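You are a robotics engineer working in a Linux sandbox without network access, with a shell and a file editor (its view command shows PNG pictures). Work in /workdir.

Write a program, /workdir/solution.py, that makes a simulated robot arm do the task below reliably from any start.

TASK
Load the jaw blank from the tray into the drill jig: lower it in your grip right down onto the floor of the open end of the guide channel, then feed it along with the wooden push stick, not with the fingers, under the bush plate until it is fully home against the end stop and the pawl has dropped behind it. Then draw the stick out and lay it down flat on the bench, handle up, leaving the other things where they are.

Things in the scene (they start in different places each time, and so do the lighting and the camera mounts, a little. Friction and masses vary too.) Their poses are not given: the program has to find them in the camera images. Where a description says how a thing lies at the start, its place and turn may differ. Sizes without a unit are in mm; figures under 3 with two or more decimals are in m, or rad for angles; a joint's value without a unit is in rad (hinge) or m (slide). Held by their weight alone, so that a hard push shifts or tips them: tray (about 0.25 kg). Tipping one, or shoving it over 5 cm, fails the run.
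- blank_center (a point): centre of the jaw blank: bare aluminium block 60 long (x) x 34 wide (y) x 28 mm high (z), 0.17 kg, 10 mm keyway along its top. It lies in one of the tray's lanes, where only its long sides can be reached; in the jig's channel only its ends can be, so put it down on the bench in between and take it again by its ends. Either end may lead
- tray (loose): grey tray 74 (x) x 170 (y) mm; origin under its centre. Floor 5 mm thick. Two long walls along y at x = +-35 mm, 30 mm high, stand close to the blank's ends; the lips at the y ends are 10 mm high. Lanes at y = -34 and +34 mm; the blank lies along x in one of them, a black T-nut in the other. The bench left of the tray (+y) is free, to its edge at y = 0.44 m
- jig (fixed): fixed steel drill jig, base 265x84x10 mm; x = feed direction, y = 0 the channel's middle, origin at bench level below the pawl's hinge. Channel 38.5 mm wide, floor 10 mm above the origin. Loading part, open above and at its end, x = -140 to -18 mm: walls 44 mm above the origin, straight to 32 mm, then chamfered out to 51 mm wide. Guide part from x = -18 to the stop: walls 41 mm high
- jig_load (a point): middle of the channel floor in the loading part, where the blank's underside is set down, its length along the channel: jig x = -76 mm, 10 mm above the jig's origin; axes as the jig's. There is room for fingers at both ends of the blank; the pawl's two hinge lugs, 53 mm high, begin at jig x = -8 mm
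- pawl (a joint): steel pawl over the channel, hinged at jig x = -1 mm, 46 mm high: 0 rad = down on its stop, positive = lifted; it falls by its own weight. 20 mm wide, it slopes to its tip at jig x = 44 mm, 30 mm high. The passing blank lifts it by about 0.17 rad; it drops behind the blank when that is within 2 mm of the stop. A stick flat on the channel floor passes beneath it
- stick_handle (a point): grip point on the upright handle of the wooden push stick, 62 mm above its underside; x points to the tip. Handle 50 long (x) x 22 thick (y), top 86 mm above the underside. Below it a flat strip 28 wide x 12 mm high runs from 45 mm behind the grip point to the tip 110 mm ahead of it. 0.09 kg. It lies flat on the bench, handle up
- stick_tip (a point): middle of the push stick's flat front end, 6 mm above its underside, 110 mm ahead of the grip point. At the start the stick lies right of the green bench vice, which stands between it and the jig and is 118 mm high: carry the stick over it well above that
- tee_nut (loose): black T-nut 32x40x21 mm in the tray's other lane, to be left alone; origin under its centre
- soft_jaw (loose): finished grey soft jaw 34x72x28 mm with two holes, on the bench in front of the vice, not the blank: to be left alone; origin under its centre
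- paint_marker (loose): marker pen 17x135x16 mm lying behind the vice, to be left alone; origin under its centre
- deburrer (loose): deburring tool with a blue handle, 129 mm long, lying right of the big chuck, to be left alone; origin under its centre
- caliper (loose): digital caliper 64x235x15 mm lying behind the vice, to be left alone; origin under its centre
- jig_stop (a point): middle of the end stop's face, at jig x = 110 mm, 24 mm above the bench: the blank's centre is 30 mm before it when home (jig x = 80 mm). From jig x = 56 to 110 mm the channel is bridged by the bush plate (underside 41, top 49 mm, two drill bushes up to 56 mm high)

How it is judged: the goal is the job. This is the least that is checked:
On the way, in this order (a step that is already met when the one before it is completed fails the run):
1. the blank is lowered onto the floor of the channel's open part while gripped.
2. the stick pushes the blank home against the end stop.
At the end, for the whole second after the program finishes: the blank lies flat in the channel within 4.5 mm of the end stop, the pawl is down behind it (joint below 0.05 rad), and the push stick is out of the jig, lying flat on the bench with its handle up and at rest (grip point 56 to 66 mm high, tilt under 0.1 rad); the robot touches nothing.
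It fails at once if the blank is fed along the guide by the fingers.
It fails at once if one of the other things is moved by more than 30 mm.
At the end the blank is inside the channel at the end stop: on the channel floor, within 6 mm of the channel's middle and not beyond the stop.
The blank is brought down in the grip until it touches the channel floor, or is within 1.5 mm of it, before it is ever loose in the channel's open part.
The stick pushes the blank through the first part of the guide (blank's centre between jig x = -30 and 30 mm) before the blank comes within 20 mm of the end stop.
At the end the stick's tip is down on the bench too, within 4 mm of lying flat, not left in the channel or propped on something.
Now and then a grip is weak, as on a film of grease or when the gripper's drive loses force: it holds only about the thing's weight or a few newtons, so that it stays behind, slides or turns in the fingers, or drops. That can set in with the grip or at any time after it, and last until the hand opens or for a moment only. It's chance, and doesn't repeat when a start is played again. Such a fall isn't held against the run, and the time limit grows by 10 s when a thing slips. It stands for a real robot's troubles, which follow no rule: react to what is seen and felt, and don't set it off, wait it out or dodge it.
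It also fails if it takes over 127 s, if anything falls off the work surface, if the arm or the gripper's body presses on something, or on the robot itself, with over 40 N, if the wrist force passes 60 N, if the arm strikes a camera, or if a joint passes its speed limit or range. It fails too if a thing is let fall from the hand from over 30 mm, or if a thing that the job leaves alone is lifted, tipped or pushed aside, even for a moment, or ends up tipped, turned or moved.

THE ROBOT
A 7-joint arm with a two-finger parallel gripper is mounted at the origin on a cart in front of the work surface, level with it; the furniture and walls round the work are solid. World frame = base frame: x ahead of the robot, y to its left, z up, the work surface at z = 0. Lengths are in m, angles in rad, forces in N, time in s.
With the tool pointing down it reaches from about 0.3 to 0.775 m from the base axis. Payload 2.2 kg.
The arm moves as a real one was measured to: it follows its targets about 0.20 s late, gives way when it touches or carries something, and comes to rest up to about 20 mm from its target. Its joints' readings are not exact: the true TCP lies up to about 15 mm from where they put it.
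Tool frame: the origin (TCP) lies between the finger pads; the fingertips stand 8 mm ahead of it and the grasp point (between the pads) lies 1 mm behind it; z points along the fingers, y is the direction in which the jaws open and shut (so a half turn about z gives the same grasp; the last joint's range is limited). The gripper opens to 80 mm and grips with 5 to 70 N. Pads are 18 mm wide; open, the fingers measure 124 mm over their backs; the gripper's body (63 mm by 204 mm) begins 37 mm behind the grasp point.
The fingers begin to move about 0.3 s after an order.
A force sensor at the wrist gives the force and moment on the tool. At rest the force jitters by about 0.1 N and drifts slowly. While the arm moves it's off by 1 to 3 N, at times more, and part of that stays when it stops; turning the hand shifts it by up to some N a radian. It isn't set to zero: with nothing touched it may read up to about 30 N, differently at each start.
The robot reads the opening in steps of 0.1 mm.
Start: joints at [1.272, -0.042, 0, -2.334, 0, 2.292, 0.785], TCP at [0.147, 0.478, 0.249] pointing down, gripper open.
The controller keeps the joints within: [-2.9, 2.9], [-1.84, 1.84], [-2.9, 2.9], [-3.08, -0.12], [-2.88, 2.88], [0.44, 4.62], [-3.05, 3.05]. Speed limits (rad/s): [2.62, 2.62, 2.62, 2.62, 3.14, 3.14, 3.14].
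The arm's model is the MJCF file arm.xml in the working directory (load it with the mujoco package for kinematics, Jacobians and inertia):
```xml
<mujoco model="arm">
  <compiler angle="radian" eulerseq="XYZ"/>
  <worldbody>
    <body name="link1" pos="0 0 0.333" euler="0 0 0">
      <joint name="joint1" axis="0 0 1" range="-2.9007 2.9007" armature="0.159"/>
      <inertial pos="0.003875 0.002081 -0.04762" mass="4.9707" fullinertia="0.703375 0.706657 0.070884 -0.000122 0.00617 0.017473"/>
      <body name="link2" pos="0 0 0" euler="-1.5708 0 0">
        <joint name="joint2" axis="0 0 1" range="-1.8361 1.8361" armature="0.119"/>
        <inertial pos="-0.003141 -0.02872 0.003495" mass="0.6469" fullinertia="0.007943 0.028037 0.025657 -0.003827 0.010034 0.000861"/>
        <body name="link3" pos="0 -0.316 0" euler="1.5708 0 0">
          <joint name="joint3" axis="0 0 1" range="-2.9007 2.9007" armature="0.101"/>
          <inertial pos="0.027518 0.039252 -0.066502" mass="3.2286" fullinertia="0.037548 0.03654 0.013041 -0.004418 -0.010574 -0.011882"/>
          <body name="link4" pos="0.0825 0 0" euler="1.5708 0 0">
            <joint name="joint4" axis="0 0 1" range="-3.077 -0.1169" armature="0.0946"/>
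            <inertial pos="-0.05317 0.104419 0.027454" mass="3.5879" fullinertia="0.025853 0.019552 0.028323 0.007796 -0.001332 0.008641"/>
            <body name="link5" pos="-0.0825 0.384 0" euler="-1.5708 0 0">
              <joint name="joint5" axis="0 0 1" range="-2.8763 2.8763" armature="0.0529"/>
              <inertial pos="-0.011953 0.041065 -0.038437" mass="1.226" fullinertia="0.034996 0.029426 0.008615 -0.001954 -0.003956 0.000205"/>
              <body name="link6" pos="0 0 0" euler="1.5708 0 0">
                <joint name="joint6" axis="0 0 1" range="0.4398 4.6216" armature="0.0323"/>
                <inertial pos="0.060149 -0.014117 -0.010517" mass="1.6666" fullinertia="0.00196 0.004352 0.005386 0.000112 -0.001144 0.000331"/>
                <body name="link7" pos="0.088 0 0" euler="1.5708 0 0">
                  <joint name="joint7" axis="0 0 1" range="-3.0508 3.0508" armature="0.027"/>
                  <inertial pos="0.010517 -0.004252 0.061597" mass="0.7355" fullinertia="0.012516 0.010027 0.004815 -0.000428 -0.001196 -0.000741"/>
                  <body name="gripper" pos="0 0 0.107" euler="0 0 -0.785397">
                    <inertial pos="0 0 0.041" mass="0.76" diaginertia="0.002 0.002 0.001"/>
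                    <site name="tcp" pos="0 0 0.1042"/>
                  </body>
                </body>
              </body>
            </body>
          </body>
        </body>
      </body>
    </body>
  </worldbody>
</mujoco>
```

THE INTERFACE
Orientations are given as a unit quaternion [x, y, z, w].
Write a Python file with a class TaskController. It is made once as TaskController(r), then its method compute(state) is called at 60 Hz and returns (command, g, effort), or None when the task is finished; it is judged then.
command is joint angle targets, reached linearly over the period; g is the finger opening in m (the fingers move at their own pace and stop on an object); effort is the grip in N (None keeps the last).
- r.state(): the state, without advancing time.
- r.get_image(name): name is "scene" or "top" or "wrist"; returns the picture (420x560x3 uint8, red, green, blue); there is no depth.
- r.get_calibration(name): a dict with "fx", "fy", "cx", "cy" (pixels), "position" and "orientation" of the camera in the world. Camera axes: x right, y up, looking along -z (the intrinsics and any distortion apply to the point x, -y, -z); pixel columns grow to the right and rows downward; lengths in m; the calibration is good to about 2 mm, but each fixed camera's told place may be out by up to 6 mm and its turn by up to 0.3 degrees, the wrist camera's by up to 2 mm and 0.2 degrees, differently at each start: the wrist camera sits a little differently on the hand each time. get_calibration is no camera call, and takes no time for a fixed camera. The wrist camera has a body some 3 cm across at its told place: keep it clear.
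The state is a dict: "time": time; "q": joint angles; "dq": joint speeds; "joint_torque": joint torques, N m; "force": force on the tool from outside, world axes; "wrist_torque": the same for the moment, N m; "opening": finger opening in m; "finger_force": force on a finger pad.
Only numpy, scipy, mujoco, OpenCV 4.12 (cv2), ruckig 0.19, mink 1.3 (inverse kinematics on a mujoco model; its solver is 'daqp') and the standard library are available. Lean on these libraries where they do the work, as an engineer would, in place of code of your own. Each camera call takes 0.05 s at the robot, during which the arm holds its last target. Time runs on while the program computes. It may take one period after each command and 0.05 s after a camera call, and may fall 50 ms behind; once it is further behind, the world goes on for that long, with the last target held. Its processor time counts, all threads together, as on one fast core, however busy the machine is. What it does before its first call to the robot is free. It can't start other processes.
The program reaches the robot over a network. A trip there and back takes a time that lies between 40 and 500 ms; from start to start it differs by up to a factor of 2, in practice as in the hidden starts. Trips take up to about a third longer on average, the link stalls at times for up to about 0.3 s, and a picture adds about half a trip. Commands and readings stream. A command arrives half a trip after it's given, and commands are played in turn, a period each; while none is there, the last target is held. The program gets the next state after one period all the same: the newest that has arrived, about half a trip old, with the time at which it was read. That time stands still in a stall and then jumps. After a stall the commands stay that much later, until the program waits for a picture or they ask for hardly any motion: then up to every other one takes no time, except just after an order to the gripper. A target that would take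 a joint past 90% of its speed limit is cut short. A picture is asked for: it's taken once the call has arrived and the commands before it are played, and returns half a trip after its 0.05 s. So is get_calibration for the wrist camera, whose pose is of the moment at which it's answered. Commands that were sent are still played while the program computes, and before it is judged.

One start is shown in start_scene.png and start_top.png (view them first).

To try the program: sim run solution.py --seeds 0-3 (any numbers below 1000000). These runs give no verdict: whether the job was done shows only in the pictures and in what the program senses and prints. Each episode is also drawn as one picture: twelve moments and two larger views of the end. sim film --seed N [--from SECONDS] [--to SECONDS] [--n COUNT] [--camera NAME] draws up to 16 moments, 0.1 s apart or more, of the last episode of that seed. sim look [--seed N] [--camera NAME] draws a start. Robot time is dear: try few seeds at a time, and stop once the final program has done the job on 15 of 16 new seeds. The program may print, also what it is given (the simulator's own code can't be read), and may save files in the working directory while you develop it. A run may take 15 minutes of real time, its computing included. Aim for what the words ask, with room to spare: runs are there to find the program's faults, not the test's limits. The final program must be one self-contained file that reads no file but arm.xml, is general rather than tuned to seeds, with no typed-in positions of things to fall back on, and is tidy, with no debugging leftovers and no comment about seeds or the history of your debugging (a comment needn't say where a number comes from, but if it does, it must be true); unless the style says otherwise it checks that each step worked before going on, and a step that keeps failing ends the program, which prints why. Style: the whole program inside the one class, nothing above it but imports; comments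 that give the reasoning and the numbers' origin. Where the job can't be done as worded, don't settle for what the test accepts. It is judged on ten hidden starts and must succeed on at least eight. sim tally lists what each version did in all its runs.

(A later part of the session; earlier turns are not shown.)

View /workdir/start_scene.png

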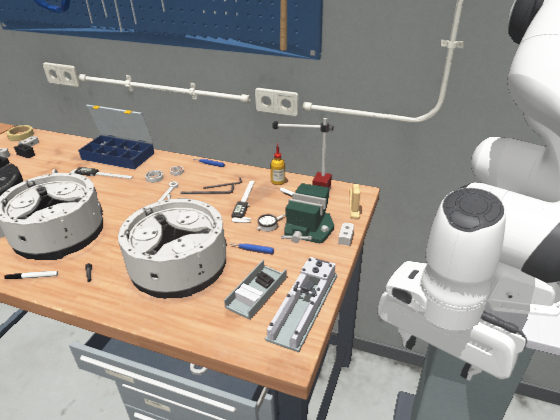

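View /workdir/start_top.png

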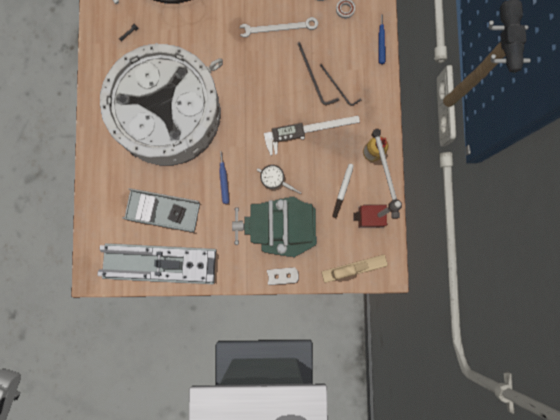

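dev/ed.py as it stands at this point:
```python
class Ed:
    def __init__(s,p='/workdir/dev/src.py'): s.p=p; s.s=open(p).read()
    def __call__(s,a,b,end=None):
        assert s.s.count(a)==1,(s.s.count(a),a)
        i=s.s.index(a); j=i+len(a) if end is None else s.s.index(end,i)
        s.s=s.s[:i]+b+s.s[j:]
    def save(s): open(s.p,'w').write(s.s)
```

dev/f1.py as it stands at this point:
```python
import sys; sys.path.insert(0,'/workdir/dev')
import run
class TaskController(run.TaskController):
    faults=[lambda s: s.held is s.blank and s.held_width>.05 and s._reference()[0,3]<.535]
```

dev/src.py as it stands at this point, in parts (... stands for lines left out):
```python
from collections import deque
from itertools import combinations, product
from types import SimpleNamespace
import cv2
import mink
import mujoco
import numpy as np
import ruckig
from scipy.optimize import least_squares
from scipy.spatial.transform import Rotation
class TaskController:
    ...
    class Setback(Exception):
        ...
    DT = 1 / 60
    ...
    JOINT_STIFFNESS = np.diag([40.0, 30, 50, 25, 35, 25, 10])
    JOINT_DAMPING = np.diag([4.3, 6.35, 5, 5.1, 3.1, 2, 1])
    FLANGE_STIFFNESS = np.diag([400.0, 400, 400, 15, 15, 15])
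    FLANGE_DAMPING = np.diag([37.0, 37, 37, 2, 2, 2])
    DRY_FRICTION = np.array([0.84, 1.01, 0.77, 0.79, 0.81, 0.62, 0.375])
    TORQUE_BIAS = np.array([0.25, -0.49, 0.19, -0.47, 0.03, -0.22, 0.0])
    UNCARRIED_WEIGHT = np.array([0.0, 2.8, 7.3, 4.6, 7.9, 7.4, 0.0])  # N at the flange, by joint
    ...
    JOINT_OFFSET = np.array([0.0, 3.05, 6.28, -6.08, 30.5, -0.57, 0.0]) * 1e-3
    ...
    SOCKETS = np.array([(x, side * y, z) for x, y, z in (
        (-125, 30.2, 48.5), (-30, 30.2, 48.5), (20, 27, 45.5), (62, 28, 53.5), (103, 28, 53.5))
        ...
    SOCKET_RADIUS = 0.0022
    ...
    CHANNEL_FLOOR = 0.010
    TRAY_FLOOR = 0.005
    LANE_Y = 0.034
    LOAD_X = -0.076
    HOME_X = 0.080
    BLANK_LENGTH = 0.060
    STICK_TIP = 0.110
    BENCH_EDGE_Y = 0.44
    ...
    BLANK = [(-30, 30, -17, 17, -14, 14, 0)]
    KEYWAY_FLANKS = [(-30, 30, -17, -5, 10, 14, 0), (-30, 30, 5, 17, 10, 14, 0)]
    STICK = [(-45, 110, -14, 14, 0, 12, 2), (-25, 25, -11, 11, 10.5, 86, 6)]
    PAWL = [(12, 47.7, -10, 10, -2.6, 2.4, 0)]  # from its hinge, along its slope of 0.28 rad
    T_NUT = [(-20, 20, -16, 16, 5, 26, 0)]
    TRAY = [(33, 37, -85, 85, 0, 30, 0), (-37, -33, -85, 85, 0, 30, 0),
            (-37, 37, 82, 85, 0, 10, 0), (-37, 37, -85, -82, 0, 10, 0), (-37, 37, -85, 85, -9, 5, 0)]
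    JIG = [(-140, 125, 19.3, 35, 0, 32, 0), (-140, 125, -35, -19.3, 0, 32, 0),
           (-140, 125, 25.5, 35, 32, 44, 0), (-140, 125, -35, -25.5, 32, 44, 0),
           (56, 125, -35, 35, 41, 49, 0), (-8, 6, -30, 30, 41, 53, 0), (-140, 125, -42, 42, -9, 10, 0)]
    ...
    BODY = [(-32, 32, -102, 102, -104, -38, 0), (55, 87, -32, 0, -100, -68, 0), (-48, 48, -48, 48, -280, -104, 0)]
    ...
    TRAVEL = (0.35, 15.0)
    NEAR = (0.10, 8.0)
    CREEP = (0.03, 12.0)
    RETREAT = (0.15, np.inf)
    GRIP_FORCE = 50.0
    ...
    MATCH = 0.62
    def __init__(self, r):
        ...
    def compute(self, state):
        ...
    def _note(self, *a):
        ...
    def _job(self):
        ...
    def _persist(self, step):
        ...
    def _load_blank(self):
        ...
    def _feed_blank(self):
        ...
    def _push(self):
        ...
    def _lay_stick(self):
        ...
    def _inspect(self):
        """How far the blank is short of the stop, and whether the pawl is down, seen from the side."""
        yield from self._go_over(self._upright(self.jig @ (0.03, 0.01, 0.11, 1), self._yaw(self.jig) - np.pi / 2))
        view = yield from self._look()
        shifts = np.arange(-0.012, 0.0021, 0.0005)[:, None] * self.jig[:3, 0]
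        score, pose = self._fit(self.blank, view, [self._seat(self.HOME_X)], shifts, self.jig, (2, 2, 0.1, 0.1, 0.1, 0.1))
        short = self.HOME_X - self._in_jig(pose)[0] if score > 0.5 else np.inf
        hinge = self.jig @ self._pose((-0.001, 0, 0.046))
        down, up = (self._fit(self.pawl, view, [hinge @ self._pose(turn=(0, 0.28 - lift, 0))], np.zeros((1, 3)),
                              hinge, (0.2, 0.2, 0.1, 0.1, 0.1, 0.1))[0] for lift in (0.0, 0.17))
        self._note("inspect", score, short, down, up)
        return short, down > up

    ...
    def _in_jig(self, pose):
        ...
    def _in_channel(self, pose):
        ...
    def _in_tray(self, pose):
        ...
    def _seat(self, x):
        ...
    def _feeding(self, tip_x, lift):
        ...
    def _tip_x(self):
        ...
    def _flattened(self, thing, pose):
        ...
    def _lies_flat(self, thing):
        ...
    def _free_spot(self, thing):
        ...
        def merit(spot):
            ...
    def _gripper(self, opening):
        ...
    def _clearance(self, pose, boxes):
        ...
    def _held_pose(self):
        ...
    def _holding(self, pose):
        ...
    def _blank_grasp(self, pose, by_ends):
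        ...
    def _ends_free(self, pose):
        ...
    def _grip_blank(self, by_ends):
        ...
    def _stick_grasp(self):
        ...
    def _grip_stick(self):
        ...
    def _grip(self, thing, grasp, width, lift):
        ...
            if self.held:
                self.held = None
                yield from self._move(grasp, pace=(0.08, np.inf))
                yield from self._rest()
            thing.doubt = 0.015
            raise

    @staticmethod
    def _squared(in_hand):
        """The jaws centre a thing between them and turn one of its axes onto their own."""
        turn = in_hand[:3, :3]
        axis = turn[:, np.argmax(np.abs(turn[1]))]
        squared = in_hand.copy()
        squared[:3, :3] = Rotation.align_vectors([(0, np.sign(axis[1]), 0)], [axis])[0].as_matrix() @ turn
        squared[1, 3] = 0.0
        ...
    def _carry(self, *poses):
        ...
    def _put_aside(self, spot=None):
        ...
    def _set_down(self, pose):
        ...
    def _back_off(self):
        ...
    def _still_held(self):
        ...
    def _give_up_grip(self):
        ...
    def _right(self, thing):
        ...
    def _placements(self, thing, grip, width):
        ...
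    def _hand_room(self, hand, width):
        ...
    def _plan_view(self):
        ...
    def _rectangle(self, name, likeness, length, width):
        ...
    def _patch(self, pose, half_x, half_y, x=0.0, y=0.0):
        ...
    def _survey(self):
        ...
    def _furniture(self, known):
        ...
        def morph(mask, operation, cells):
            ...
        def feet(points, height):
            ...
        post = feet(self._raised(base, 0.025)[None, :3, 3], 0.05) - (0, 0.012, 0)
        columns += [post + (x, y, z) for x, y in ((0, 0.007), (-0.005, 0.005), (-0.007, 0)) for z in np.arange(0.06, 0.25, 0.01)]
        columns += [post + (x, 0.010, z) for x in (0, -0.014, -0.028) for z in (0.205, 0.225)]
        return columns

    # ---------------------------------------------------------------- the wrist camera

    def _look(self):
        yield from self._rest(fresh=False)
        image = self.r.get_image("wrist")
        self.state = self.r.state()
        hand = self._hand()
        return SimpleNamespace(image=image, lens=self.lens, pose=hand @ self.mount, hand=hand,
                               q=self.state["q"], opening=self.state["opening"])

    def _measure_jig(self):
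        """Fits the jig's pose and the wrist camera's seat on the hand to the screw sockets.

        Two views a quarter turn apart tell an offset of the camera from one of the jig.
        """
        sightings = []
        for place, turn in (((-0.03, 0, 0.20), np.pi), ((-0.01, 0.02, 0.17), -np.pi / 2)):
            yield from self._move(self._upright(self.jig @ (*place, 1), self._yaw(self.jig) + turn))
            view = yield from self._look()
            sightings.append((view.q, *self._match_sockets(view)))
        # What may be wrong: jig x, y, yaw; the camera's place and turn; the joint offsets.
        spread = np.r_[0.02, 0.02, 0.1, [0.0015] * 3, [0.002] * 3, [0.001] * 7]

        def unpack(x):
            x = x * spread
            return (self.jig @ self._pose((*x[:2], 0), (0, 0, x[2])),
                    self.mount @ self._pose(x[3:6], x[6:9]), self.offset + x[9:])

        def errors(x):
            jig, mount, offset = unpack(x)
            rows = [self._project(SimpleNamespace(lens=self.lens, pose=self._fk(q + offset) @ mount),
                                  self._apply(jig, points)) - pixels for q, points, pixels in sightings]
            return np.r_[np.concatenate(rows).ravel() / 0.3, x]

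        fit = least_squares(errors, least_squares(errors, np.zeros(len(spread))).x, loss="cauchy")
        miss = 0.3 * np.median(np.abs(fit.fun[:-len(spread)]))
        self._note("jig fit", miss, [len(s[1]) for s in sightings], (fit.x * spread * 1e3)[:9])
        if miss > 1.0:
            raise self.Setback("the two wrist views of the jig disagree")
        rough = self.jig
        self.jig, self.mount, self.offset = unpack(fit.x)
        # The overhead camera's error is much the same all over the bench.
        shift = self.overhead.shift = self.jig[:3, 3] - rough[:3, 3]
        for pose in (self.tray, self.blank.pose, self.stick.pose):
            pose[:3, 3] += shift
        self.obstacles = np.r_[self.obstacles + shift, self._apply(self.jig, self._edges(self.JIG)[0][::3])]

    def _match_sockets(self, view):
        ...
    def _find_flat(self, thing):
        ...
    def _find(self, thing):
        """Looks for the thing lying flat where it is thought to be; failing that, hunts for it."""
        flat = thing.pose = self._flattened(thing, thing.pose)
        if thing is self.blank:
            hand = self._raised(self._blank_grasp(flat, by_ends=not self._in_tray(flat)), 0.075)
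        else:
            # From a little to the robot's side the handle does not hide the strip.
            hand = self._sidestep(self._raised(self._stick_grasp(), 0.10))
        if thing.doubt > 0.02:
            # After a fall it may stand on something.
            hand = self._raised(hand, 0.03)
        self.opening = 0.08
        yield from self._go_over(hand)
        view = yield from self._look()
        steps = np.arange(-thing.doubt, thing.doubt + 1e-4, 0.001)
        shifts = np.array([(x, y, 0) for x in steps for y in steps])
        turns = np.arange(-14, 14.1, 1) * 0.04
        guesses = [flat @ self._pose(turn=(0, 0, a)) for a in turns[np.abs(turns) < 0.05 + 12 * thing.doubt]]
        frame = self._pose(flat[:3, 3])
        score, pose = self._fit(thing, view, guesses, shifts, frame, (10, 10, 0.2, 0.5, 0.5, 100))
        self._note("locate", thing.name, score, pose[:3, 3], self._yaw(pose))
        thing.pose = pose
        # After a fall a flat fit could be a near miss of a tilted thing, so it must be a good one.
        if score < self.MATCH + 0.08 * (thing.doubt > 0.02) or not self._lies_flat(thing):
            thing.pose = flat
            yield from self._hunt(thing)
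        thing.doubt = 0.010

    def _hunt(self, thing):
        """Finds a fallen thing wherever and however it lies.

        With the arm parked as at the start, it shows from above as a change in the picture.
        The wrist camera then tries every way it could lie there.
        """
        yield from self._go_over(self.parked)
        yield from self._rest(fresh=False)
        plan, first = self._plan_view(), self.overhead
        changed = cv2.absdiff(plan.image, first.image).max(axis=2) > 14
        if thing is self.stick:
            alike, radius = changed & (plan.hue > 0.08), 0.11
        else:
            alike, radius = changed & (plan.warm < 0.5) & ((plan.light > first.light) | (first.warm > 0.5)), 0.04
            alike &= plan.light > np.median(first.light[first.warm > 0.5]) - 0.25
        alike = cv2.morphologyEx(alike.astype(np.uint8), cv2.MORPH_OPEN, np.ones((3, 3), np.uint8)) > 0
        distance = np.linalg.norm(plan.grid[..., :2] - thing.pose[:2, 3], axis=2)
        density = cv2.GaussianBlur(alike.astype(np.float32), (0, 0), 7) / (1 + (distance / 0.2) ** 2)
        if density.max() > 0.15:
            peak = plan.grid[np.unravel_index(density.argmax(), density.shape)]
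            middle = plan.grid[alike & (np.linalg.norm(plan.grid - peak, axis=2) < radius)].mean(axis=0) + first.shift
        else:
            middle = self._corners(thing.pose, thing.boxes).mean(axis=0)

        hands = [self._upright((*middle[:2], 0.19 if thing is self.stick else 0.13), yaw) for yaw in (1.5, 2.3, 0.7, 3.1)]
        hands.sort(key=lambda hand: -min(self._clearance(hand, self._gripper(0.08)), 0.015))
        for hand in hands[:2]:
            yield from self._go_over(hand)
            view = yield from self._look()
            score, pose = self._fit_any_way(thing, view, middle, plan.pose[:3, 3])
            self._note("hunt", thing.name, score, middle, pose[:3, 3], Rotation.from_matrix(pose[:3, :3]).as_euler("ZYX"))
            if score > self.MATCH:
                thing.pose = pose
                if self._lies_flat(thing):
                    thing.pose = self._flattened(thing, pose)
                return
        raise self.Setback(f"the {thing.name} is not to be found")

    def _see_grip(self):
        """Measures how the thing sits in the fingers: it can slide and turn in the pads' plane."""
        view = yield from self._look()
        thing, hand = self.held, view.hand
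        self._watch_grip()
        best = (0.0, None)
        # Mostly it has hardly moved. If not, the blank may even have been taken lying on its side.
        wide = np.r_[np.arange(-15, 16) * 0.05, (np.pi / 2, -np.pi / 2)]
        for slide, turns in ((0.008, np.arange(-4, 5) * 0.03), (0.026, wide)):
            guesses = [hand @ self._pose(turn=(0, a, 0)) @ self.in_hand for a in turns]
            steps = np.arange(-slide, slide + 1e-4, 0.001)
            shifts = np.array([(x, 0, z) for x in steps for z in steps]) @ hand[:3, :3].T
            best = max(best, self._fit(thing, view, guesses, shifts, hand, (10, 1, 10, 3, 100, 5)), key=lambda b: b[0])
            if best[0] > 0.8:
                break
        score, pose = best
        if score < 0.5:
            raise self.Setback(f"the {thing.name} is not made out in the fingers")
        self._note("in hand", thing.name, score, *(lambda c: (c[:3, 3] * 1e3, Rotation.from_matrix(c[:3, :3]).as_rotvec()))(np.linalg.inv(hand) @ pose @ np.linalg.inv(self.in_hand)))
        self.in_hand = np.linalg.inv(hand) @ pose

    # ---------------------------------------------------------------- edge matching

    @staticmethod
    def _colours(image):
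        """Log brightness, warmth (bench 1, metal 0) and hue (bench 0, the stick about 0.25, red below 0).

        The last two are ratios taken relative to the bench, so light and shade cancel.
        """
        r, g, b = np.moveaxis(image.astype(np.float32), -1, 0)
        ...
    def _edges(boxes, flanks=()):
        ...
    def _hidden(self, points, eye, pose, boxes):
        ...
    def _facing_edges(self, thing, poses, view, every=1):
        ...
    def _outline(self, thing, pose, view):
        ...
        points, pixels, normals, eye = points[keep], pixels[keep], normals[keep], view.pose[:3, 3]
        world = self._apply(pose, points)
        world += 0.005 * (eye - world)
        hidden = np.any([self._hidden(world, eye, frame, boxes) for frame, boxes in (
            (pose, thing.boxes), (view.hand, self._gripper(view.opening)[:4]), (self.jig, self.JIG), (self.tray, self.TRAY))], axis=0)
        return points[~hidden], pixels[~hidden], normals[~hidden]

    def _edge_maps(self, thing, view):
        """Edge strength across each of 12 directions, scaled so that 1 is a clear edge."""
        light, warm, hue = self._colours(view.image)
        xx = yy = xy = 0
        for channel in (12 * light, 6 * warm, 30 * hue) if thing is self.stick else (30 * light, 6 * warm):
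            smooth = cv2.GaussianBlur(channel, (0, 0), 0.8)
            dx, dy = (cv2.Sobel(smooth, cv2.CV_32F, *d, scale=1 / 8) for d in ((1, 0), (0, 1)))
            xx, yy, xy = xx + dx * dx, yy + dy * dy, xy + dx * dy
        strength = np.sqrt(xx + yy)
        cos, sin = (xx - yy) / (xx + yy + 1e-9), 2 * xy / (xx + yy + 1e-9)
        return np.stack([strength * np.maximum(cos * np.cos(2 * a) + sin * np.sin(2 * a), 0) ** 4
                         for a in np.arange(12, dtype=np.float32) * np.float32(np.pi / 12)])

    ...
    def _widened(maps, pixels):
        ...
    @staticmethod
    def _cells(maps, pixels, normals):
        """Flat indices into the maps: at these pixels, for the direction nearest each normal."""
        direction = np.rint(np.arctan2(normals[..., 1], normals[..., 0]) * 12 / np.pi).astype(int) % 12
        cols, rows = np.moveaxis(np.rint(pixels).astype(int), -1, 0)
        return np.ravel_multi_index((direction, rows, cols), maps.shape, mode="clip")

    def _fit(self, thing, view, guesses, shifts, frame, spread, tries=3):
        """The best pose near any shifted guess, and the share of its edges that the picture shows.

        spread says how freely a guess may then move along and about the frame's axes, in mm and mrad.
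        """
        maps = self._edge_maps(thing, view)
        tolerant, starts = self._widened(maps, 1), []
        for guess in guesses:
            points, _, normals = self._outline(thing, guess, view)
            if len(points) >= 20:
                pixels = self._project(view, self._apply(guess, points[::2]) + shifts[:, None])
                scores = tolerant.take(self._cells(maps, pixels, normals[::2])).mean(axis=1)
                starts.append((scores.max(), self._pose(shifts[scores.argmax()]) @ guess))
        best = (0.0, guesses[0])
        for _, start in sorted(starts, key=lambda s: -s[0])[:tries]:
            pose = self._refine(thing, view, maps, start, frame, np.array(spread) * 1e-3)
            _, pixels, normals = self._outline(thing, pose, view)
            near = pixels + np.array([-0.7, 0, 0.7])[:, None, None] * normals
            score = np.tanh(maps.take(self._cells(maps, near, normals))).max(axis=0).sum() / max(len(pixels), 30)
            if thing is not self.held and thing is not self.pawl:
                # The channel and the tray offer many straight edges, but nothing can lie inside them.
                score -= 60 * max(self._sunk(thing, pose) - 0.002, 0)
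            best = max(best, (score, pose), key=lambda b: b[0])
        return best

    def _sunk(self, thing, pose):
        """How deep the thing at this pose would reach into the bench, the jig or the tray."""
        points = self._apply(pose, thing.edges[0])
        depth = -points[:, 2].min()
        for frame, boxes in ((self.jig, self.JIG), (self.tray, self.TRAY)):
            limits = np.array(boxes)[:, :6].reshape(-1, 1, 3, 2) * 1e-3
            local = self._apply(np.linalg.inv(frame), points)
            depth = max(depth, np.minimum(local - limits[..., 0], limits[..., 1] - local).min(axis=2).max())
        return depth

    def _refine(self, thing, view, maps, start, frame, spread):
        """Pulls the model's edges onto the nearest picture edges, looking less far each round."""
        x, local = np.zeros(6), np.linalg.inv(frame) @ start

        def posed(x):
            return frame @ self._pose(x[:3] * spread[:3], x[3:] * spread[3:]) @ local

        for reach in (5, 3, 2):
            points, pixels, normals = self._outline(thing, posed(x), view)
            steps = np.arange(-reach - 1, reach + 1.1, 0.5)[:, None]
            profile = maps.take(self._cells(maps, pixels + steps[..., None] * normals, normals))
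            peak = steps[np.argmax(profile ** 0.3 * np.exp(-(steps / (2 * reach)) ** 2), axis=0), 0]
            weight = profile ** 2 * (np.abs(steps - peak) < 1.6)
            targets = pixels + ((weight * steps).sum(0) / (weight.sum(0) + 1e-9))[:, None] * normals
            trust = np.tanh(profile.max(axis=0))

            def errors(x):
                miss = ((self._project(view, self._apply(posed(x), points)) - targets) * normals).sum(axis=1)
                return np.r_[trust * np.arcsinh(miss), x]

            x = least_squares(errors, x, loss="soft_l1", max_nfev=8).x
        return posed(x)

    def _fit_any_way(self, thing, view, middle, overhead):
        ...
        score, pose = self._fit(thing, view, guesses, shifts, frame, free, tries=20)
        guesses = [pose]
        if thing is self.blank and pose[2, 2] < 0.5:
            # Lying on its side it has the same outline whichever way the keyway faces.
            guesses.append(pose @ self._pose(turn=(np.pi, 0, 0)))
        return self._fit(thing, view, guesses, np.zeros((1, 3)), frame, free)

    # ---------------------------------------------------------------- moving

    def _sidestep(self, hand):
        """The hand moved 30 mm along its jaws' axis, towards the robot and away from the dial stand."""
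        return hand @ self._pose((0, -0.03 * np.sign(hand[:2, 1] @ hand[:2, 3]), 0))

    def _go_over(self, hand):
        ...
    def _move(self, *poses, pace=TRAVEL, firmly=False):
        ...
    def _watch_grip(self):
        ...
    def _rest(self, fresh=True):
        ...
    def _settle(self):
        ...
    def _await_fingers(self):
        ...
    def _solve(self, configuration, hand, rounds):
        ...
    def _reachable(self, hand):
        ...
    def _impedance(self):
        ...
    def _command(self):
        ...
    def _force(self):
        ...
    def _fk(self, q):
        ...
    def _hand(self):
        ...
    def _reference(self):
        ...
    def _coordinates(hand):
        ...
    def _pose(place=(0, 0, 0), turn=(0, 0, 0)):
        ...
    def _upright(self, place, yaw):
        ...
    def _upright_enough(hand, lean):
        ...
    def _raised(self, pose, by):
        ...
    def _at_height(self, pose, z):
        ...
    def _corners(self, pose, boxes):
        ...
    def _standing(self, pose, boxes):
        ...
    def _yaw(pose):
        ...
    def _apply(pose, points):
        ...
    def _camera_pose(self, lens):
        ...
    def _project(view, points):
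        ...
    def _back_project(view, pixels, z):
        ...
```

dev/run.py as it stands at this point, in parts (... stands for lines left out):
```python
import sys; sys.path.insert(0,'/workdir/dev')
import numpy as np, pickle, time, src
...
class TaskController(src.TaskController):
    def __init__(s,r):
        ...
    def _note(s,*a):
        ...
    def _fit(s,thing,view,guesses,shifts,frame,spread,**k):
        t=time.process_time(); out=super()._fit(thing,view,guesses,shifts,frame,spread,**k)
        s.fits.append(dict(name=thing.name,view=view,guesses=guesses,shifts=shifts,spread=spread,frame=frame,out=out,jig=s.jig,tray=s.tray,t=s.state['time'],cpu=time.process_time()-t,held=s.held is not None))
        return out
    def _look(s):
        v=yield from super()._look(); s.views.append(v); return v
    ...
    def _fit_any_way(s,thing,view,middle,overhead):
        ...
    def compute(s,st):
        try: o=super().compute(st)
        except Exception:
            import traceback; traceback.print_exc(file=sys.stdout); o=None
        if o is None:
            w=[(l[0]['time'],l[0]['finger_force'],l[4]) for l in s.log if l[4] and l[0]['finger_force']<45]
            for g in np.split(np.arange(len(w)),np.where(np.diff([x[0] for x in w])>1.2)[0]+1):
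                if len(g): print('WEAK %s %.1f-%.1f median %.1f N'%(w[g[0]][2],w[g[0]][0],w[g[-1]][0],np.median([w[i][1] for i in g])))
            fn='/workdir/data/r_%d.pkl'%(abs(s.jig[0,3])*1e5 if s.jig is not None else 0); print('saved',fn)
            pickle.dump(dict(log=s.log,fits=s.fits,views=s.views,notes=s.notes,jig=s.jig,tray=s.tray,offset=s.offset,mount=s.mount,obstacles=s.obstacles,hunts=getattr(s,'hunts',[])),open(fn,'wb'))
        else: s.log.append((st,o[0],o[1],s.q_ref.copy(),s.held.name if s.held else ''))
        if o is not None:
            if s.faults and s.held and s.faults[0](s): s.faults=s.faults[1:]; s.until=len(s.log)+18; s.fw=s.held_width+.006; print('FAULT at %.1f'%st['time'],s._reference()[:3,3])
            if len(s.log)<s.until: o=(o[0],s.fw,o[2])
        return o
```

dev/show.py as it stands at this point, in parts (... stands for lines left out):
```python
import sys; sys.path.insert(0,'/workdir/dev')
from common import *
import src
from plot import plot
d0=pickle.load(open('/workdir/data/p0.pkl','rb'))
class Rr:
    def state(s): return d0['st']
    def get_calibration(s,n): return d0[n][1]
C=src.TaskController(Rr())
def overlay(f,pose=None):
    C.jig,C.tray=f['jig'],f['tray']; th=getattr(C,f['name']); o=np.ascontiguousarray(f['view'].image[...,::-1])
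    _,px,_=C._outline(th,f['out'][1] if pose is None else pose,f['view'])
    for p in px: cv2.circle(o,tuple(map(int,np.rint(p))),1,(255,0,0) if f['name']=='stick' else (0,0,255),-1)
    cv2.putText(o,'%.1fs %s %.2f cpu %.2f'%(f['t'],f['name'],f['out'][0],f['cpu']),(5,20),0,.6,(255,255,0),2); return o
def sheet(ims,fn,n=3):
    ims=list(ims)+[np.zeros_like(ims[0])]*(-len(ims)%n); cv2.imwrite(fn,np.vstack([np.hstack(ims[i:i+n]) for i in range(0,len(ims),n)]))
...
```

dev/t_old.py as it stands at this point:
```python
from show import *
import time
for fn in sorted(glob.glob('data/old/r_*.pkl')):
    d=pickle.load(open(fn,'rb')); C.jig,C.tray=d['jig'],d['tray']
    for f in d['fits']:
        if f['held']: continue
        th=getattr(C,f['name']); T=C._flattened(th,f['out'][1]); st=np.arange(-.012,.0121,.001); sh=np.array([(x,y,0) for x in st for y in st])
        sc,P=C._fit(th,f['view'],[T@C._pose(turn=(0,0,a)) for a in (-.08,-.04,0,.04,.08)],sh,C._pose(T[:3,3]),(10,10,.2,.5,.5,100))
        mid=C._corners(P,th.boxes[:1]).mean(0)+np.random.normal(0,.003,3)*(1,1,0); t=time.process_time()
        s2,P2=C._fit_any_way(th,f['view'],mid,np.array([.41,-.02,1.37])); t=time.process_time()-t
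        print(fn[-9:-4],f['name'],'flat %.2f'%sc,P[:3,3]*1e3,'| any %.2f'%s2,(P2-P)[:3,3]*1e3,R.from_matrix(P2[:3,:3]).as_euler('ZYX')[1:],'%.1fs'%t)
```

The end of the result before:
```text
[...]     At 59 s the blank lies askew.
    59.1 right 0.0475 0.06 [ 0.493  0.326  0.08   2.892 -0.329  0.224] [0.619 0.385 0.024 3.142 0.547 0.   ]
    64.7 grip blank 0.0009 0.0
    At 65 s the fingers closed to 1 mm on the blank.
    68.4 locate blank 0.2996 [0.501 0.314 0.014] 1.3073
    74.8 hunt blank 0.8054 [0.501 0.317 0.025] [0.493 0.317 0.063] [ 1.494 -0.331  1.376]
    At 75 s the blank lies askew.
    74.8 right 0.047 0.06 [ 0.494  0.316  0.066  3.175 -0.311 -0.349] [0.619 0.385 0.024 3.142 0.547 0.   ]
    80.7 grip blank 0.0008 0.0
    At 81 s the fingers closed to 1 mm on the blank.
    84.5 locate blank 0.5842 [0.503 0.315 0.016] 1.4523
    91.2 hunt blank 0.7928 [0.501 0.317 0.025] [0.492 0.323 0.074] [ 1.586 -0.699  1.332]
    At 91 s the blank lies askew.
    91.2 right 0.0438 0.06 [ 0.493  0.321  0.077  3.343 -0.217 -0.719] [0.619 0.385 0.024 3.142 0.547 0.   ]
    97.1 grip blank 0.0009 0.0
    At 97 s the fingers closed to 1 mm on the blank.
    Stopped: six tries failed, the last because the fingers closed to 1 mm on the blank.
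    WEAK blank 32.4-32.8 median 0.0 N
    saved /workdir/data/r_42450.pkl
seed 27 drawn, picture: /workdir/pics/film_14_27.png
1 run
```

```bash
cd /workdir; cat > dev/s3.py <<'E'
from show import *
d=pickle.load(open(f'/workdir/data/r_{sys.argv[1]}.pkl','rb')); t0=float(sys.argv[2]); t1=float(sys.argv[3]) if len(sys.argv)>3 else 999
fs=[f for f in d['fits'] if t0<f['t']<t1]
fs=[f for i,f in enumerate(fs) if i+1==len(fs) or fs[i+1]['view'] is not f['view']]
sheet([overlay(f) for f in fs[:12]],'/tmp/a.png')
E
python dev/s3.py 42450 33 70
```

View /tmp/a.png

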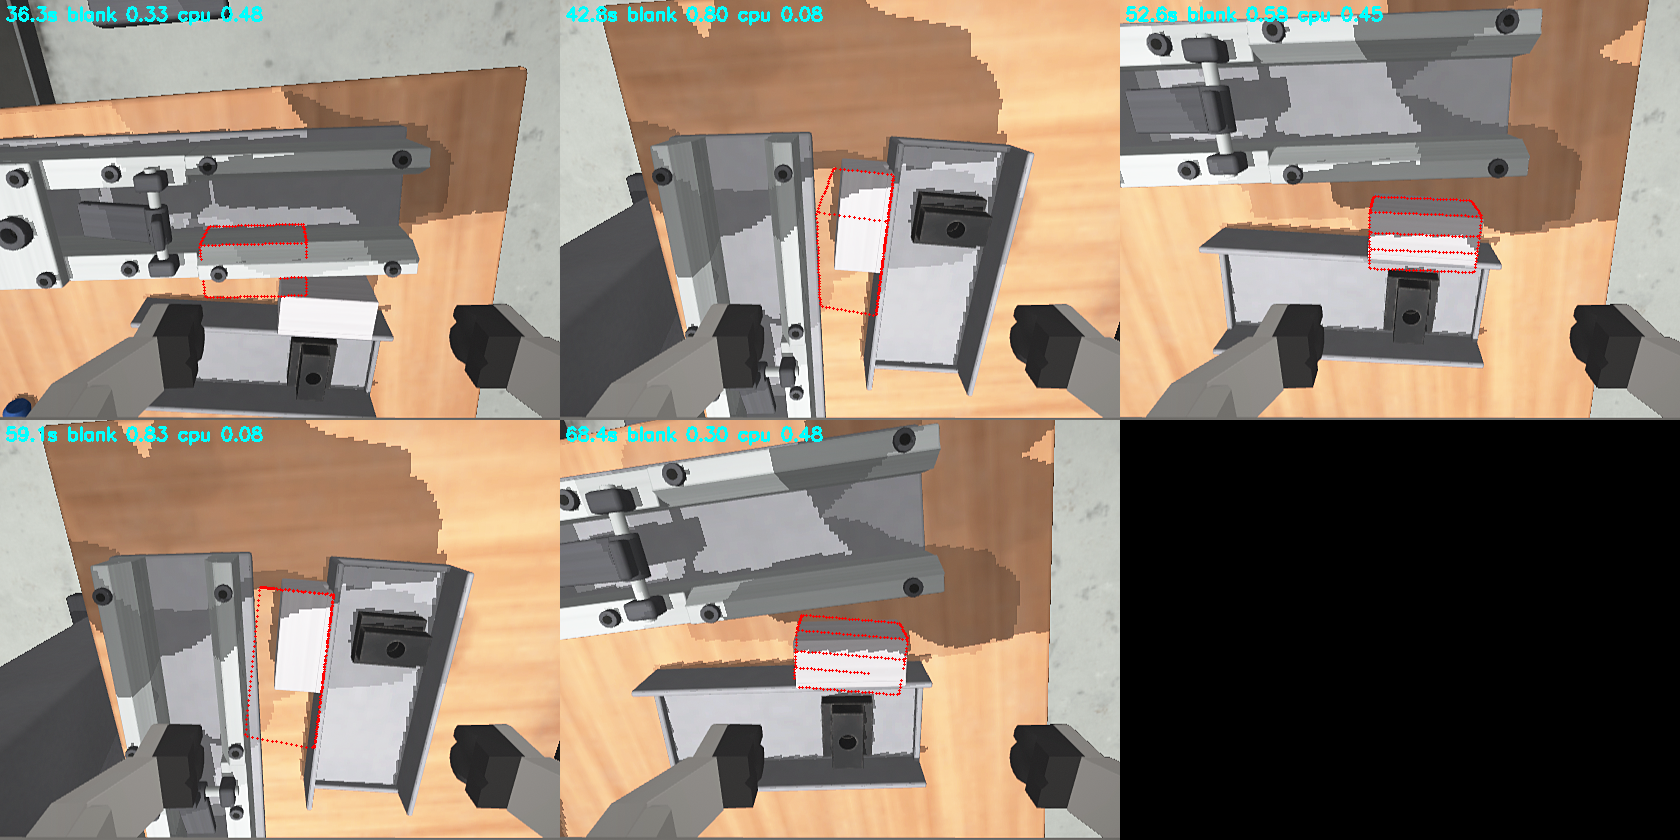

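```bash
cd /workdir/dev; python - <<'E'
from ed import Ed
rep=Ed()
rep("    def _fit(self, thing, view, guesses",'''    def _fit(self, thing, views, guesses, shifts, frame, spread, tries=3):
        """The best pose near any shifted guess, and the share of its edges that the pictures show.

        spread says how freely a guess may then move along and about the frame's axes, in mm and mrad.
        """
        tolerant = [self._widened(view.maps, 1) for view in views]
        starts = []
        for guess in guesses:
            scores = 0
            for view, maps in zip(views, tolerant):
                points, _, normals = (part[::2] for part in self._outline(thing, guess, view))
                pixels = self._project(view, self._apply(guess, points) + shifts[:, None])
                scores = scores + maps.take(self._cells(maps, pixels, normals)).sum(axis=1) / max(len(points), 15)
            starts.append((scores.max(), self._pose(shifts[scores.argmax()]) @ guess))
        best = (0.0, guesses[0])
        for _, start in sorted(starts, key=lambda s: -s[0])[:tries]:
            pose = self._refine(thing, views, start, frame, np.array(spread) * 1e-3)
            score = np.mean([self._shown(thing, pose, view) for view in views])
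            if thing is not self.held and thing is not self.pawl:
                # The channel and the tray offer many straight edges, but nothing can lie inside them.
                score -= 40 * max(self._sunk(thing, pose) - 0.003, 0)
            best = max(best, (score, pose), key=lambda b: b[0])
        return best

    def _shown(self, thing, pose, view):
        """The share of the edges that the picture shows, less that of the inside with the wrong colour."""
        _, pixels, normals = self._outline(thing, pose, view)
        near = pixels + np.array([-0.7, 0, 0.7])[:, None, None] * normals
        edges = np.tanh(view.maps.take(self._cells(view.maps, near, normals))).max(axis=0).sum() / max(len(pixels), 30)
        return edges - view.foreign.take(self._inside(thing, pose, view), mode="clip").mean()

    def _inside(self, thing, poses, view):
        """Flat indices of pixels well inside the thing's outline."""
        limits = np.array(thing.boxes)[:, :6].reshape(-1, 3, 2)
        cores = (0.3 * limits.mean(axis=2, keepdims=True) + 0.7 * limits).reshape(-1, 6)
        points = self._corners(np.eye(4), cores) @ np.swapaxes(poses[..., :3, :3], -1, -2) + poses[..., None, :3, 3]
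        cols, rows = np.moveaxis(np.rint(self._project(view, points)).astype(int), -1, 0)
        return np.ravel_multi_index((rows, cols), view.foreign.shape, mode="clip")

''',"    def _sunk(")
rep("    def _refine(self",'''    def _refine(self, thing, views, start, frame, spread):
        """Pulls the model's edges onto the nearest picture edges, looking less far each round."""
        x, local = np.zeros(6), np.linalg.inv(frame) @ start

        def posed(x):
            return frame @ self._pose(x[:3] * spread[:3], x[3:] * spread[3:]) @ local

        def errors(x, matches):
            pose = posed(x)
            return np.concatenate([x] + [
                trust * np.arcsinh(((self._project(view, self._apply(pose, points)) - targets) * normals).sum(axis=1))
                for view, points, targets, normals, trust in matches])

        for reach in (5, 3, 2):
            steps, matches = np.arange(-reach - 1, reach + 1.1, 0.5)[:, None], []
            for view in views:
                points, pixels, normals = self._outline(thing, posed(x), view)
                profile = view.maps.take(self._cells(view.maps, pixels + steps[..., None] * normals, normals))
                peak = steps[np.argmax(profile ** 0.3 * np.exp(-(steps / (2 * reach)) ** 2), axis=0), 0]
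                weight = profile ** 2 * (np.abs(steps - peak) < 1.6)
                targets = pixels + ((weight * steps).sum(0) / (weight.sum(0) + 1e-9))[:, None] * normals
                matches.append((view, points, targets, normals, np.tanh(profile.max(axis=0))))
            x = least_squares(errors, x, loss="soft_l1", max_nfev=8, args=(matches,)).x
        return posed(x)

    def _fit_any_way(self, thing, views, middle, overhead):
        """Tries the thing in all its attitudes, its outline centred where the overhead camera saw it."""
        span = np.pi if thing is self.blank else 2 * np.pi
        angles = list(product(np.arange(0, span, 0.1), (-0.5, -0.25, 0, 0.25, 0.5), np.arange(-6, 7) * np.pi / 12))
        turns = Rotation.from_euler("ZYX", angles).as_matrix()
        limits = np.array(thing.boxes)[:, :6].reshape(-1, 3, 2) * 1e-3
        sizes = limits[..., 1] - limits[..., 0]
        areas = np.abs(turns[:, 2]) @ (sizes.prod(axis=1, keepdims=True) / sizes).T
        centres = np.einsum("kij,kj->ki", turns, areas @ limits.mean(axis=2) / areas.sum(axis=1, keepdims=True))
        lowest = (turns[:, 2] @ self._corners(np.eye(4), thing.boxes).T).min(axis=1)
        steps = np.arange(-0.0125, 0.013, 0.0025)
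        shifts = np.array([(x, y, 0) for x in steps for y in steps])
        tolerant, ray, scored = [self._widened(view.maps, 2) for view in views], middle - overhead, []
        # Its lowest corner on anything from the bench to the jig's walls.
        for support in (0.001, 0.009, 0.020, 0.032, 0.044):
            poses = np.tile(np.eye(4), (len(turns), 1, 1))
            poses[:, :3, :3] = turns
            poses[:, :3, 3] = overhead + ray * ((support - lowest + centres[:, 2] - overhead[2]) / ray[2])[:, None] - centres
            scores = sum(self._screen(thing, poses, view, maps, middle, shifts) for view, maps in zip(views, tolerant))
            poses[:, :3, 3] += shifts[scores.argmax(axis=0)]
            scored += zip(scores.max(axis=0), poses)
        # The best few, but no two alike, so that one near miss cannot crowd out the rest.
        guesses = []
        for _, pose in sorted(scored, key=lambda s: -s[0])[:400]:
            if len(guesses) < 40 and self._sunk(thing, pose) < 0.008 and all(
                    np.abs(pose - other)[:3, :3].max() > 0.15 or abs(pose - other)[2, 3] > 0.005 for other in guesses):
                guesses.append(pose)
        nudges = np.array(list(product((-0.004, -0.002, 0, 0.002, 0.004), repeat=3)))
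        frame, free = self._pose(middle), (10, 10, 10, 150, 150, 150)
        _, pose = self._fit(thing, views, guesses or [thing.pose], nudges, frame, free, tries=12)
        guesses = [pose]
        if thing is self.blank and pose[2, 2] < 0.5:
            # Lying on its side it has the same outline whichever way the keyway faces.
            guesses.append(pose @ self._pose(turn=(np.pi, 0, 0)))
        return self._fit(thing, views, guesses, np.zeros((1, 3)), frame, free)

    def _screen(self, thing, poses, view, maps, middle, shifts):
        """Rough scores for each shift of thousands of poses: nothing hides, and a shift only moves the outline."""
        _, pixels, normals, facing = self._facing_edges(thing, poses, view, every=11 if thing is self.stick else 4)
        order = np.argsort(~facing, axis=1)[:, :facing.sum(axis=1).max()]
        cells, inside = np.take_along_axis(self._cells(maps, pixels, normals), order, 1), self._inside(thing, poses, view)
        share = (np.take_along_axis(facing, order, 1) / (facing.sum(axis=1, keepdims=True) + 4)).astype(np.float32)
        moves = np.rint(self._project(view, middle + shifts) - self._project(view, middle)).astype(int) @ (1, maps.shape[2])
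        return np.array([np.einsum("kn,kn->k", maps.take(cells + move, mode="clip"), share)
                         - view.foreign.take(inside + move, mode="clip").mean(axis=1) for move in moves])

''',"    # ---------------------------------------------------------------- moving")
rep('''    def _edge_maps(self, thing, view):''','''    def _analyse(self, view, thing):
        """Adds the edge strength across each of 12 directions (1 is a clear edge), and where the thing cannot be."""
        light, warm, hue = self._colours(view.image)
        # Metal is never as warm as the bench, and wood never grey; the fingers may cover either.
        foreign = (warm < 0.3) if thing is self.stick else (warm > 0.75)
        for box in self._gripper(view.opening)[:4]:
            hull = cv2.convexHull(self._project(view, self._corners(view.hand, [box])).astype(np.int32))
            foreign = cv2.fillConvexPoly(foreign.astype(np.uint8), hull, 0)
        view.foreign = np.pad(foreign[1:-1, 1:-1], 1).astype(np.float32)
''',"        xx = yy = xy = 0")
rep("        return np.stack([strength * np.maximum(",'''        view.maps = np.stack([strength * np.maximum(cos * np.cos(2 * a) + sin * np.sin(2 * a), 0) ** 4
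                              for a in np.arange(12, dtype=np.float32) * np.float32(np.pi / 12)])
        return view

''',"    @staticmethod\n    def _widened")
rep("    def _look(self):",'''    def _look(self, thing=None):
        """A wrist picture with the hand at rest, made ready for matching this thing."""
        yield from self._rest(fresh=False)
        image = self.r.get_image("wrist")
        self.state = self.r.state()
        hand = self._hand()
        view = SimpleNamespace(image=image, lens=self.lens, pose=hand @ self.mount, hand=hand,
                               q=self.state["q"], opening=self.state["opening"])
        return self._analyse(view, thing) if thing else view

''',"    def _measure_jig")
rep("        view = yield from self._look()\n        shifts = np.arange(-0.012","        view = yield from self._look(self.blank)\n        shifts = np.arange(-0.012")
rep("self._fit(self.blank, view,","self._fit(self.blank, [view],")
rep("self._fit(self.pawl, view,","self._fit(self.pawl, [view],")
rep("        view = yield from self._look()\n        steps = np.arange(-thing.doubt","        view = yield from self._look(thing)\n        steps = np.arange(-thing.doubt")
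rep("self._fit(thing, view, guesses, shifts, frame, (10, 10, 0.2","self._fit(thing, [view], guesses, shifts, frame, (10, 10, 0.2")
rep("        view = yield from self._look()\n        thing, hand = self.held, view.hand","        view = yield from self._look(self.held)\n        thing, hand = self.held, view.hand")
rep("self._fit(thing, view, guesses, shifts, hand,","self._fit(thing, [view], guesses, shifts, hand,")
rep("        hands = [self._upright((*middle[:2]",'''        # Two views from well apart, as the hand turns on the spot, also give the height.
        height = 0.19 if thing is self.stick else 0.13
        pairs = [[self._upright((*middle[:2], height), yaw + turn) for turn in (0, 1.9)] for yaw in (1.2, 0.4, -0.4)]
        views = []
        for hand in max(pairs, key=lambda pair: min(0.015, *(self._clearance(h, self._gripper(0.08)) for h in pair))):
            yield from self._go_over(hand)
            views.append((yield from self._look(thing)))
        score, pose = self._fit_any_way(thing, views, middle, plan.pose[:3, 3])
        self._note("hunt", thing.name, score, middle, pose[:3, 3], Rotation.from_matrix(pose[:3, :3]).as_euler("ZYX"))
        if score < self.MATCH - 0.1:
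            raise self.Setback(f"the {thing.name} is not to be found")
        thing.pose = pose
        if self._lies_flat(thing):
            thing.pose = self._flattened(thing, pose)

''',"    def _see_grip")
rep.save()
s=open('run.py').read()
s=s.replace("view=view,guesses","views=view,guesses").replace("def _look(s):","def _look(s,th=None):").replace("super()._look();","super()._look(th);")
s=s.replace("            fn='/workdir/data/r_","            for v in s.views: v.maps=v.foreign=None\n            fn='/workdir/data/r_")
open('run.py','w').write(s)
s=open('show.py').read()
s=s.replace("def overlay(f,pose=None):\n","def overlay(f,pose=None,k=0):\n    if 'views' in f: f['view']=f['views'][k]\n")
open('show.py','w').write(s)
open('s3.py','w').write('''from show import *
d=pickle.load(open(f'/workdir/data/r_{sys.argv[1]}.pkl','rb')); t0=float(sys.argv[2]); t1=float(sys.argv[3]) if len(sys.argv)>3 else 999
fs=[f for f in d['fits'] if t0<f['t']<t1 and f['name']!='pawl']
fs=[f for i,f in enumerate(fs) if i+1==len(fs) or fs[i+1]['views'][0] is not f['views'][0]]
sheet([overlay(f,k=k) for f in fs for k in range(len(f['views']))][:12],'/tmp/a.png')
''')
E
cd ..; cat > dev/t_h.py <<'E'
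from show import *
import time
d=pickle.load(open('data/r_42450.pkl','rb')); C.jig,C.tray=d['jig'],d['tray']
fs=d['fits']; name,v1,mid,ov=d['hunts'][0]; v2=[f['view'] for f in fs if 52<f['t']<53][0]
vs=[C._analyse(v,C.blank) for v in (v1,v2)]; t=time.process_time(); sc,P=C._fit_any_way(C.blank,vs,mid,ov); print(sc,P,time.process_time()-t)
for fn in sorted(glob.glob('data/old/r_*.pkl')):
    d=pickle.load(open(fn,'rb')); C.jig,C.tray=d['jig'],d['tray']; o=[]
    for f in d['fits']:
        th=getattr(C,f['name']); C.held=th if f['held'] else None; v=C._analyse(f['view'],th)
        if f['held']: sc,P=C._fit(th,[v],[f['out'][1]],np.zeros((1,3)),v.hand,(10,1,10,3,100,5))
        else:
            T=C._flattened(th,f['out'][1]); st=np.arange(-.012,.0121,.001); sh=np.array([(x,y,0) for x in st for y in st])
            sc,P=C._fit(th,[v],[T@C._pose(turn=(0,0,a)) for a in (-.08,-.04,0,.04,.08)],sh,C._pose(T[:3,3]),(10,10,.2,.5,.5,100))
        o.append('%s%s %.2f'%(f['name'][0],'H'*f['held'],sc))
    print(o)
E
export OMP_NUM_THREADS=1 OPENBLAS_NUM_THREADS=1; python dev/t_h.py
```

```text
0.8474891210656926 [[ 0.1375 -0.0208  0.9903  0.4993]
 [ 0.9905 -0.0066 -0.1377  0.315 ]
 [ 0.0094  0.9998  0.0197  0.0164]
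 [ 0.      0.      0.      1.    ]] 1.2698688210000002
['b 0.97', 'bH 0.91', 'b 0.93', 'bH 0.87', 'b 0.89', 's 0.92', 'sH 0.92', 'sH 0.93', 'sH 0.93', 's 0.89']
['b 0.87', 'bH 0.90', 'b 0.90', 'bH 0.90', 'b 0.80', 's 0.93', 'sH 0.93', 'sH 0.88', 'sH 0.94', 's 0.94']
['b 0.92', 'bH 0.89', 'b 0.90', 'bH 0.80', 'b 0.88', 's 0.92', 'sH 0.88', 'sH 0.83', 'sH 0.89', 's 0.92', 'sH 0.82', 'sH 0.84', 'sH 0.80', 's 0.92']
['b 0.90', 'bH 0.89', 'b 0.90', 'bH 0.76', 'b 0.84', 's 0.91', 's 0.90', 's 0.85', 's 0.86', 's 0.88']
['b 0.88', 'bH 0.95', 'b 0.88', 'bH 0.85', 'b 0.86', 's 0.95', 's 0.95', 's 0.95', 'sH 0.38', 'sH 0.54', 'sH 0.91', 's 0.92', 'sH 0.96', 'sH 0.96', 'sH 0.96', 's 0.93']
['b 0.91', 'bH 0.90', 'b 0.93', 'bH 0.81', 'b 0.87', 's 0.93', 'sH 0.87', 'sH 0.82', 'sH 0.93', 's 0.93']
['b 0.86', 'bH 0.92', 'b 0.96', 'bH 0.79', 'b 0.80', 's 0.92', 'sH 0.96', 'sH 0.88', 'sH 0.94', 's 0.94']
['b 0.86', 'bH 0.88', 'b 0.88', 'bH 0.85', 'b 0.85', 's 0.89', 'sH 0.93', 'sH 0.87', 'sH 0.93', 's 0.91']
['b 0.80', 'bH 0.79', 'b 0.84', 'bH 0.74', 'b 0.76', 's 0.85', 'sH 0.78', 'sH 0.81', 'sH 0.78', 's 0.82']
```

```bash
cd /workdir; cat > dev/t_k.py <<'E'
from show import *
def line(v,T,y,z):
    P=C._project(v,C._apply(T,np.linspace((-.026,y,z),(.026,y,z),27))); t=P[-1]-P[0]; n=np.tile(t[::-1]*(1,-1)/np.hypot(*t),(27,1))
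    return np.median(np.tanh(v.maps.take(C._cells(v.maps,P+np.array([-1,0,1])[:,None,None]*n,n))).max(0))
for fn in sorted(glob.glob('data/old/r_*.pkl')):
    d=pickle.load(open(fn,'rb')); o=[]
    for f in d['fits']:
        if f['name']!='blank' or f['held']: continue
        v=C._analyse(f['view'],C.blank); T=f['out'][1]
        o.append(np.round([line(v,T,y,.014) for y in (-.005,.005,-.011,.011)],2))
    print(*o)
d=pickle.load(open('data/r_42450.pkl','rb')); C.jig,C.tray=d['jig'],d['tray']
fs=d['fits']; name,v1,mid,ov=d['hunts'][0]; v2=[f['view'] for f in fs if 52<f['t']<53][0]
vs=[C._analyse(v,C.blank) for v in (v1,v2)]; sc,P=C._fit_any_way(C.blank,vs,mid,ov)
for v in vs: print(C._apply(np.linalg.inv(P),v.pose[:3,3]),[round(line(v,P,y,z),2) for z in (.014,-.014) for y in (-.005,.005)])
E
export OMP_NUM_THREADS=1 OPENBLAS_NUM_THREADS=1; python dev/t_k.py
```

```text
[0.89 1.   0.2  0.2 ] [0.72 1.   0.3  0.28] [0.78 1.   0.24 0.24]
[1.   0.93 0.2  0.22] [0.5  1.   0.26 0.26] [0.43 1.   0.27 0.01]
[1.   0.9  0.16 0.15] [0.5  1.   0.14 0.16] [0.67 1.   0.12 0.14]
[1.   0.83 0.26 0.28] [0.37 1.   0.27 0.19] [0.5  0.99 0.34 0.14]
[1.   0.91 0.19 0.2 ] [0.29 1.   0.18 0.18] [0.54 1.   0.27 0.16]
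[1.   0.96 0.29 0.2 ] [0.81 1.   0.28 0.22] [0.69 1.   0.27 0.26]
[1.   0.6  0.26 0.29] [1.   1.   0.36 0.39] [0.52 1.   0.34 0.37]
[1.   0.72 0.4  0.27] [0.6  1.   0.4  0.27] [0.47 0.97 0.42 0.26]
[0.88 0.37 0.11 0.12] [0.47 0.72 0.12 0.1 ] [0.52 0.75 0.13 0.09]
[ 0.0729  0.1978 -0.0161] [np.float32(0.31), np.float32(0.61), np.float32(1.0), np.float32(1.0)]
[-0.0177  0.1893 -0.072 ] [np.float32(0.06), np.float32(0.14), np.float32(0.21), np.float32(0.22)]
```

```bash
cd /workdir/dev; python - <<'E'
from ed import Ed
rep=Ed()
rep("        guesses = [pose]\n        if thing is self.blank and pose[2, 2] < 0.5:",'''        return self._fit(thing, views, [pose], np.zeros((1, 3)), frame, free)

    def _by_keyway(self, pose, views):
        """The blank's outline is the same with the keyway on either of two faces: examines the better seen.

        Along a keyway's wall the edge strength was 0.7 or more in pictures, on a plain face about 0.4 at most.
        """
        both = [pose, pose @ self._pose(turn=(np.pi, 0, 0))]
        side, view = max(product((0, 1), views), key=lambda c: both[c[0]][:3, 2] @ (c[1].pose[:3, 3] - pose[:3, 3]))
        strength = 0.0
        for y in (-0.005, 0.005):
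            pixels = self._project(view, self._apply(both[side], np.linspace((-0.026, y, 0.014), (0.026, y, 0.014), 27)))
            normal = (pixels[-1] - pixels[0])[::-1] * (1, -1) / np.linalg.norm(pixels[-1] - pixels[0])
            near = pixels + np.array([-1, 0, 1])[:, None, None] * normal
            strength = max(strength, np.median(np.tanh(view.maps.take(self._cells(view.maps, near, normal))).max(axis=0)))
        self._note("keyway", side, strength)
        return both[side if strength > 0.52 else 1 - side]

''',"    def _screen(")
rep("        thing.pose = pose\n        if self._lies_flat(thing):\n            thing.pose = self._flattened(thing, pose)","        thing.pose = self._by_keyway(pose, views) if thing is self.blank else pose\n        if self._lies_flat(thing):\n            thing.pose = self._flattened(thing, thing.pose)")
rep("            yield from self._hunt(thing)\n","            yield from self._hunt(thing)\n        elif thing is self.blank and thing.doubt > 0.02:\n            thing.pose = self._by_keyway(pose, [view])\n")
rep("        if thing.doubt > 0.02:\n            # After a fall it may stand on something.","        fallen = thing.doubt > 0.02\n        if fallen:\n            # It may have landed on top of something.")
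rep("0.08 * (thing.doubt > 0.02)","0.1 * fallen")
rep("elif thing is self.blank and thing.doubt > 0.02:","elif thing is self.blank and fallen:")
rep.save()
E
cd ..; sim run dev/f1.py --seeds 27
```

```text
seed 27: ran (106.16 s, 5.64 s of it while the program computed)
  peaks (forces smoothed over 0.04 s; joint_speed as a share of its limit): {'wrist_N': 10.23, 'joint_speed': 0.84}
  printed:
    6.2 jig fit 0.0563 [10, 10] [-3.775 -1.268 10.476 -0.225  0.68  -0.994 -1.805 -1.563 -0.288]
    8.3 locate blank 0.9043 [0.538 0.238 0.019] 3.0525
    11.4 grip blank 0.0338 50.002
    14.0 in hand blank 0.9241 [-0.362 -0.24  -0.27 ] [ 0.002 -0.016  0.001]
    16.2 down 3.2773 0.0011
    20.4 locate blank 0.9058 [0.621 0.384 0.014] 3.1407
    23.2 grip blank 0.0597 49.9949
    FAULT at 24.9 [0.533 0.347 0.075]
    At 26 s the blank slipped out of the fingers.
    29.1 locate blank 0.4764 [0.462 0.315 0.024] -1.6028
    38.3 hunt blank 0.8719 [0.498 0.316 0.025] [0.495 0.314 0.017] [ 1.584 -0.002  1.562]
    38.3 keyway 1 0.1978
    At 38 s the blank lies askew.
    38.3 right 0.0338 0.06 [0.496 0.314 0.021 0.013 0.253 0.002] [ 0.618  0.385  0.023  0.    -0.809  0.   ]
    46.1 grip blank 0.0597 50.2911
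    50.3 in hand blank 0.9579 [-1.42   0.098  0.231] [-0.002  0.009 -0.   ]
    52.5 down 2.9378 -0.0004
    57.8 locate blank 0.8824 [0.613 0.383 0.014] 1.5637
    57.8 keyway 0 0.9597
    61.8 grip blank 0.0597 49.9973
    64.3 in hand blank 0.8095 [-0.555 -0.086 -0.546] [ 0.    -0.019 -0.004]
    68.9 down 3.1154 -0.0003
    71.6 locate blank 0.8533 [0.428 0.303 0.024] 1.5217
    75.1 locate stick 0.882 [ 0.461 -0.241 -0.   ] -1.6967
    79.6 grip stick 0.0217 49.8608
    84.5 in hand stick 0.9027 [-0.025 -0.509 -0.561] [-0.    -0.     0.006]
    91.6 in hand stick 0.9377 [-0.4    0.126  0.445] [0.004 0.015 0.001]
    91.6 push 3.9685 0.0502
    96.4 in hand stick 0.9035 [0.035 0.092 0.126] [-0.001 -0.003 -0.004]
    98.6 down 2.9099 0.0008
    102.0 locate stick 0.9276 [ 0.63   0.386 -0.   ] 0.0019
    104.4 inspect 0.8102 -0.0007 0.7108 0.7457
    Stopped: the blank is not seen home with the pawl down.
    WEAK blank 25.4-25.8 median 0.0 N
    saved /workdir/data/r_42452.pkl
seed 27 drawn, picture: /workdir/pics/film_15_27.png
1 run
```

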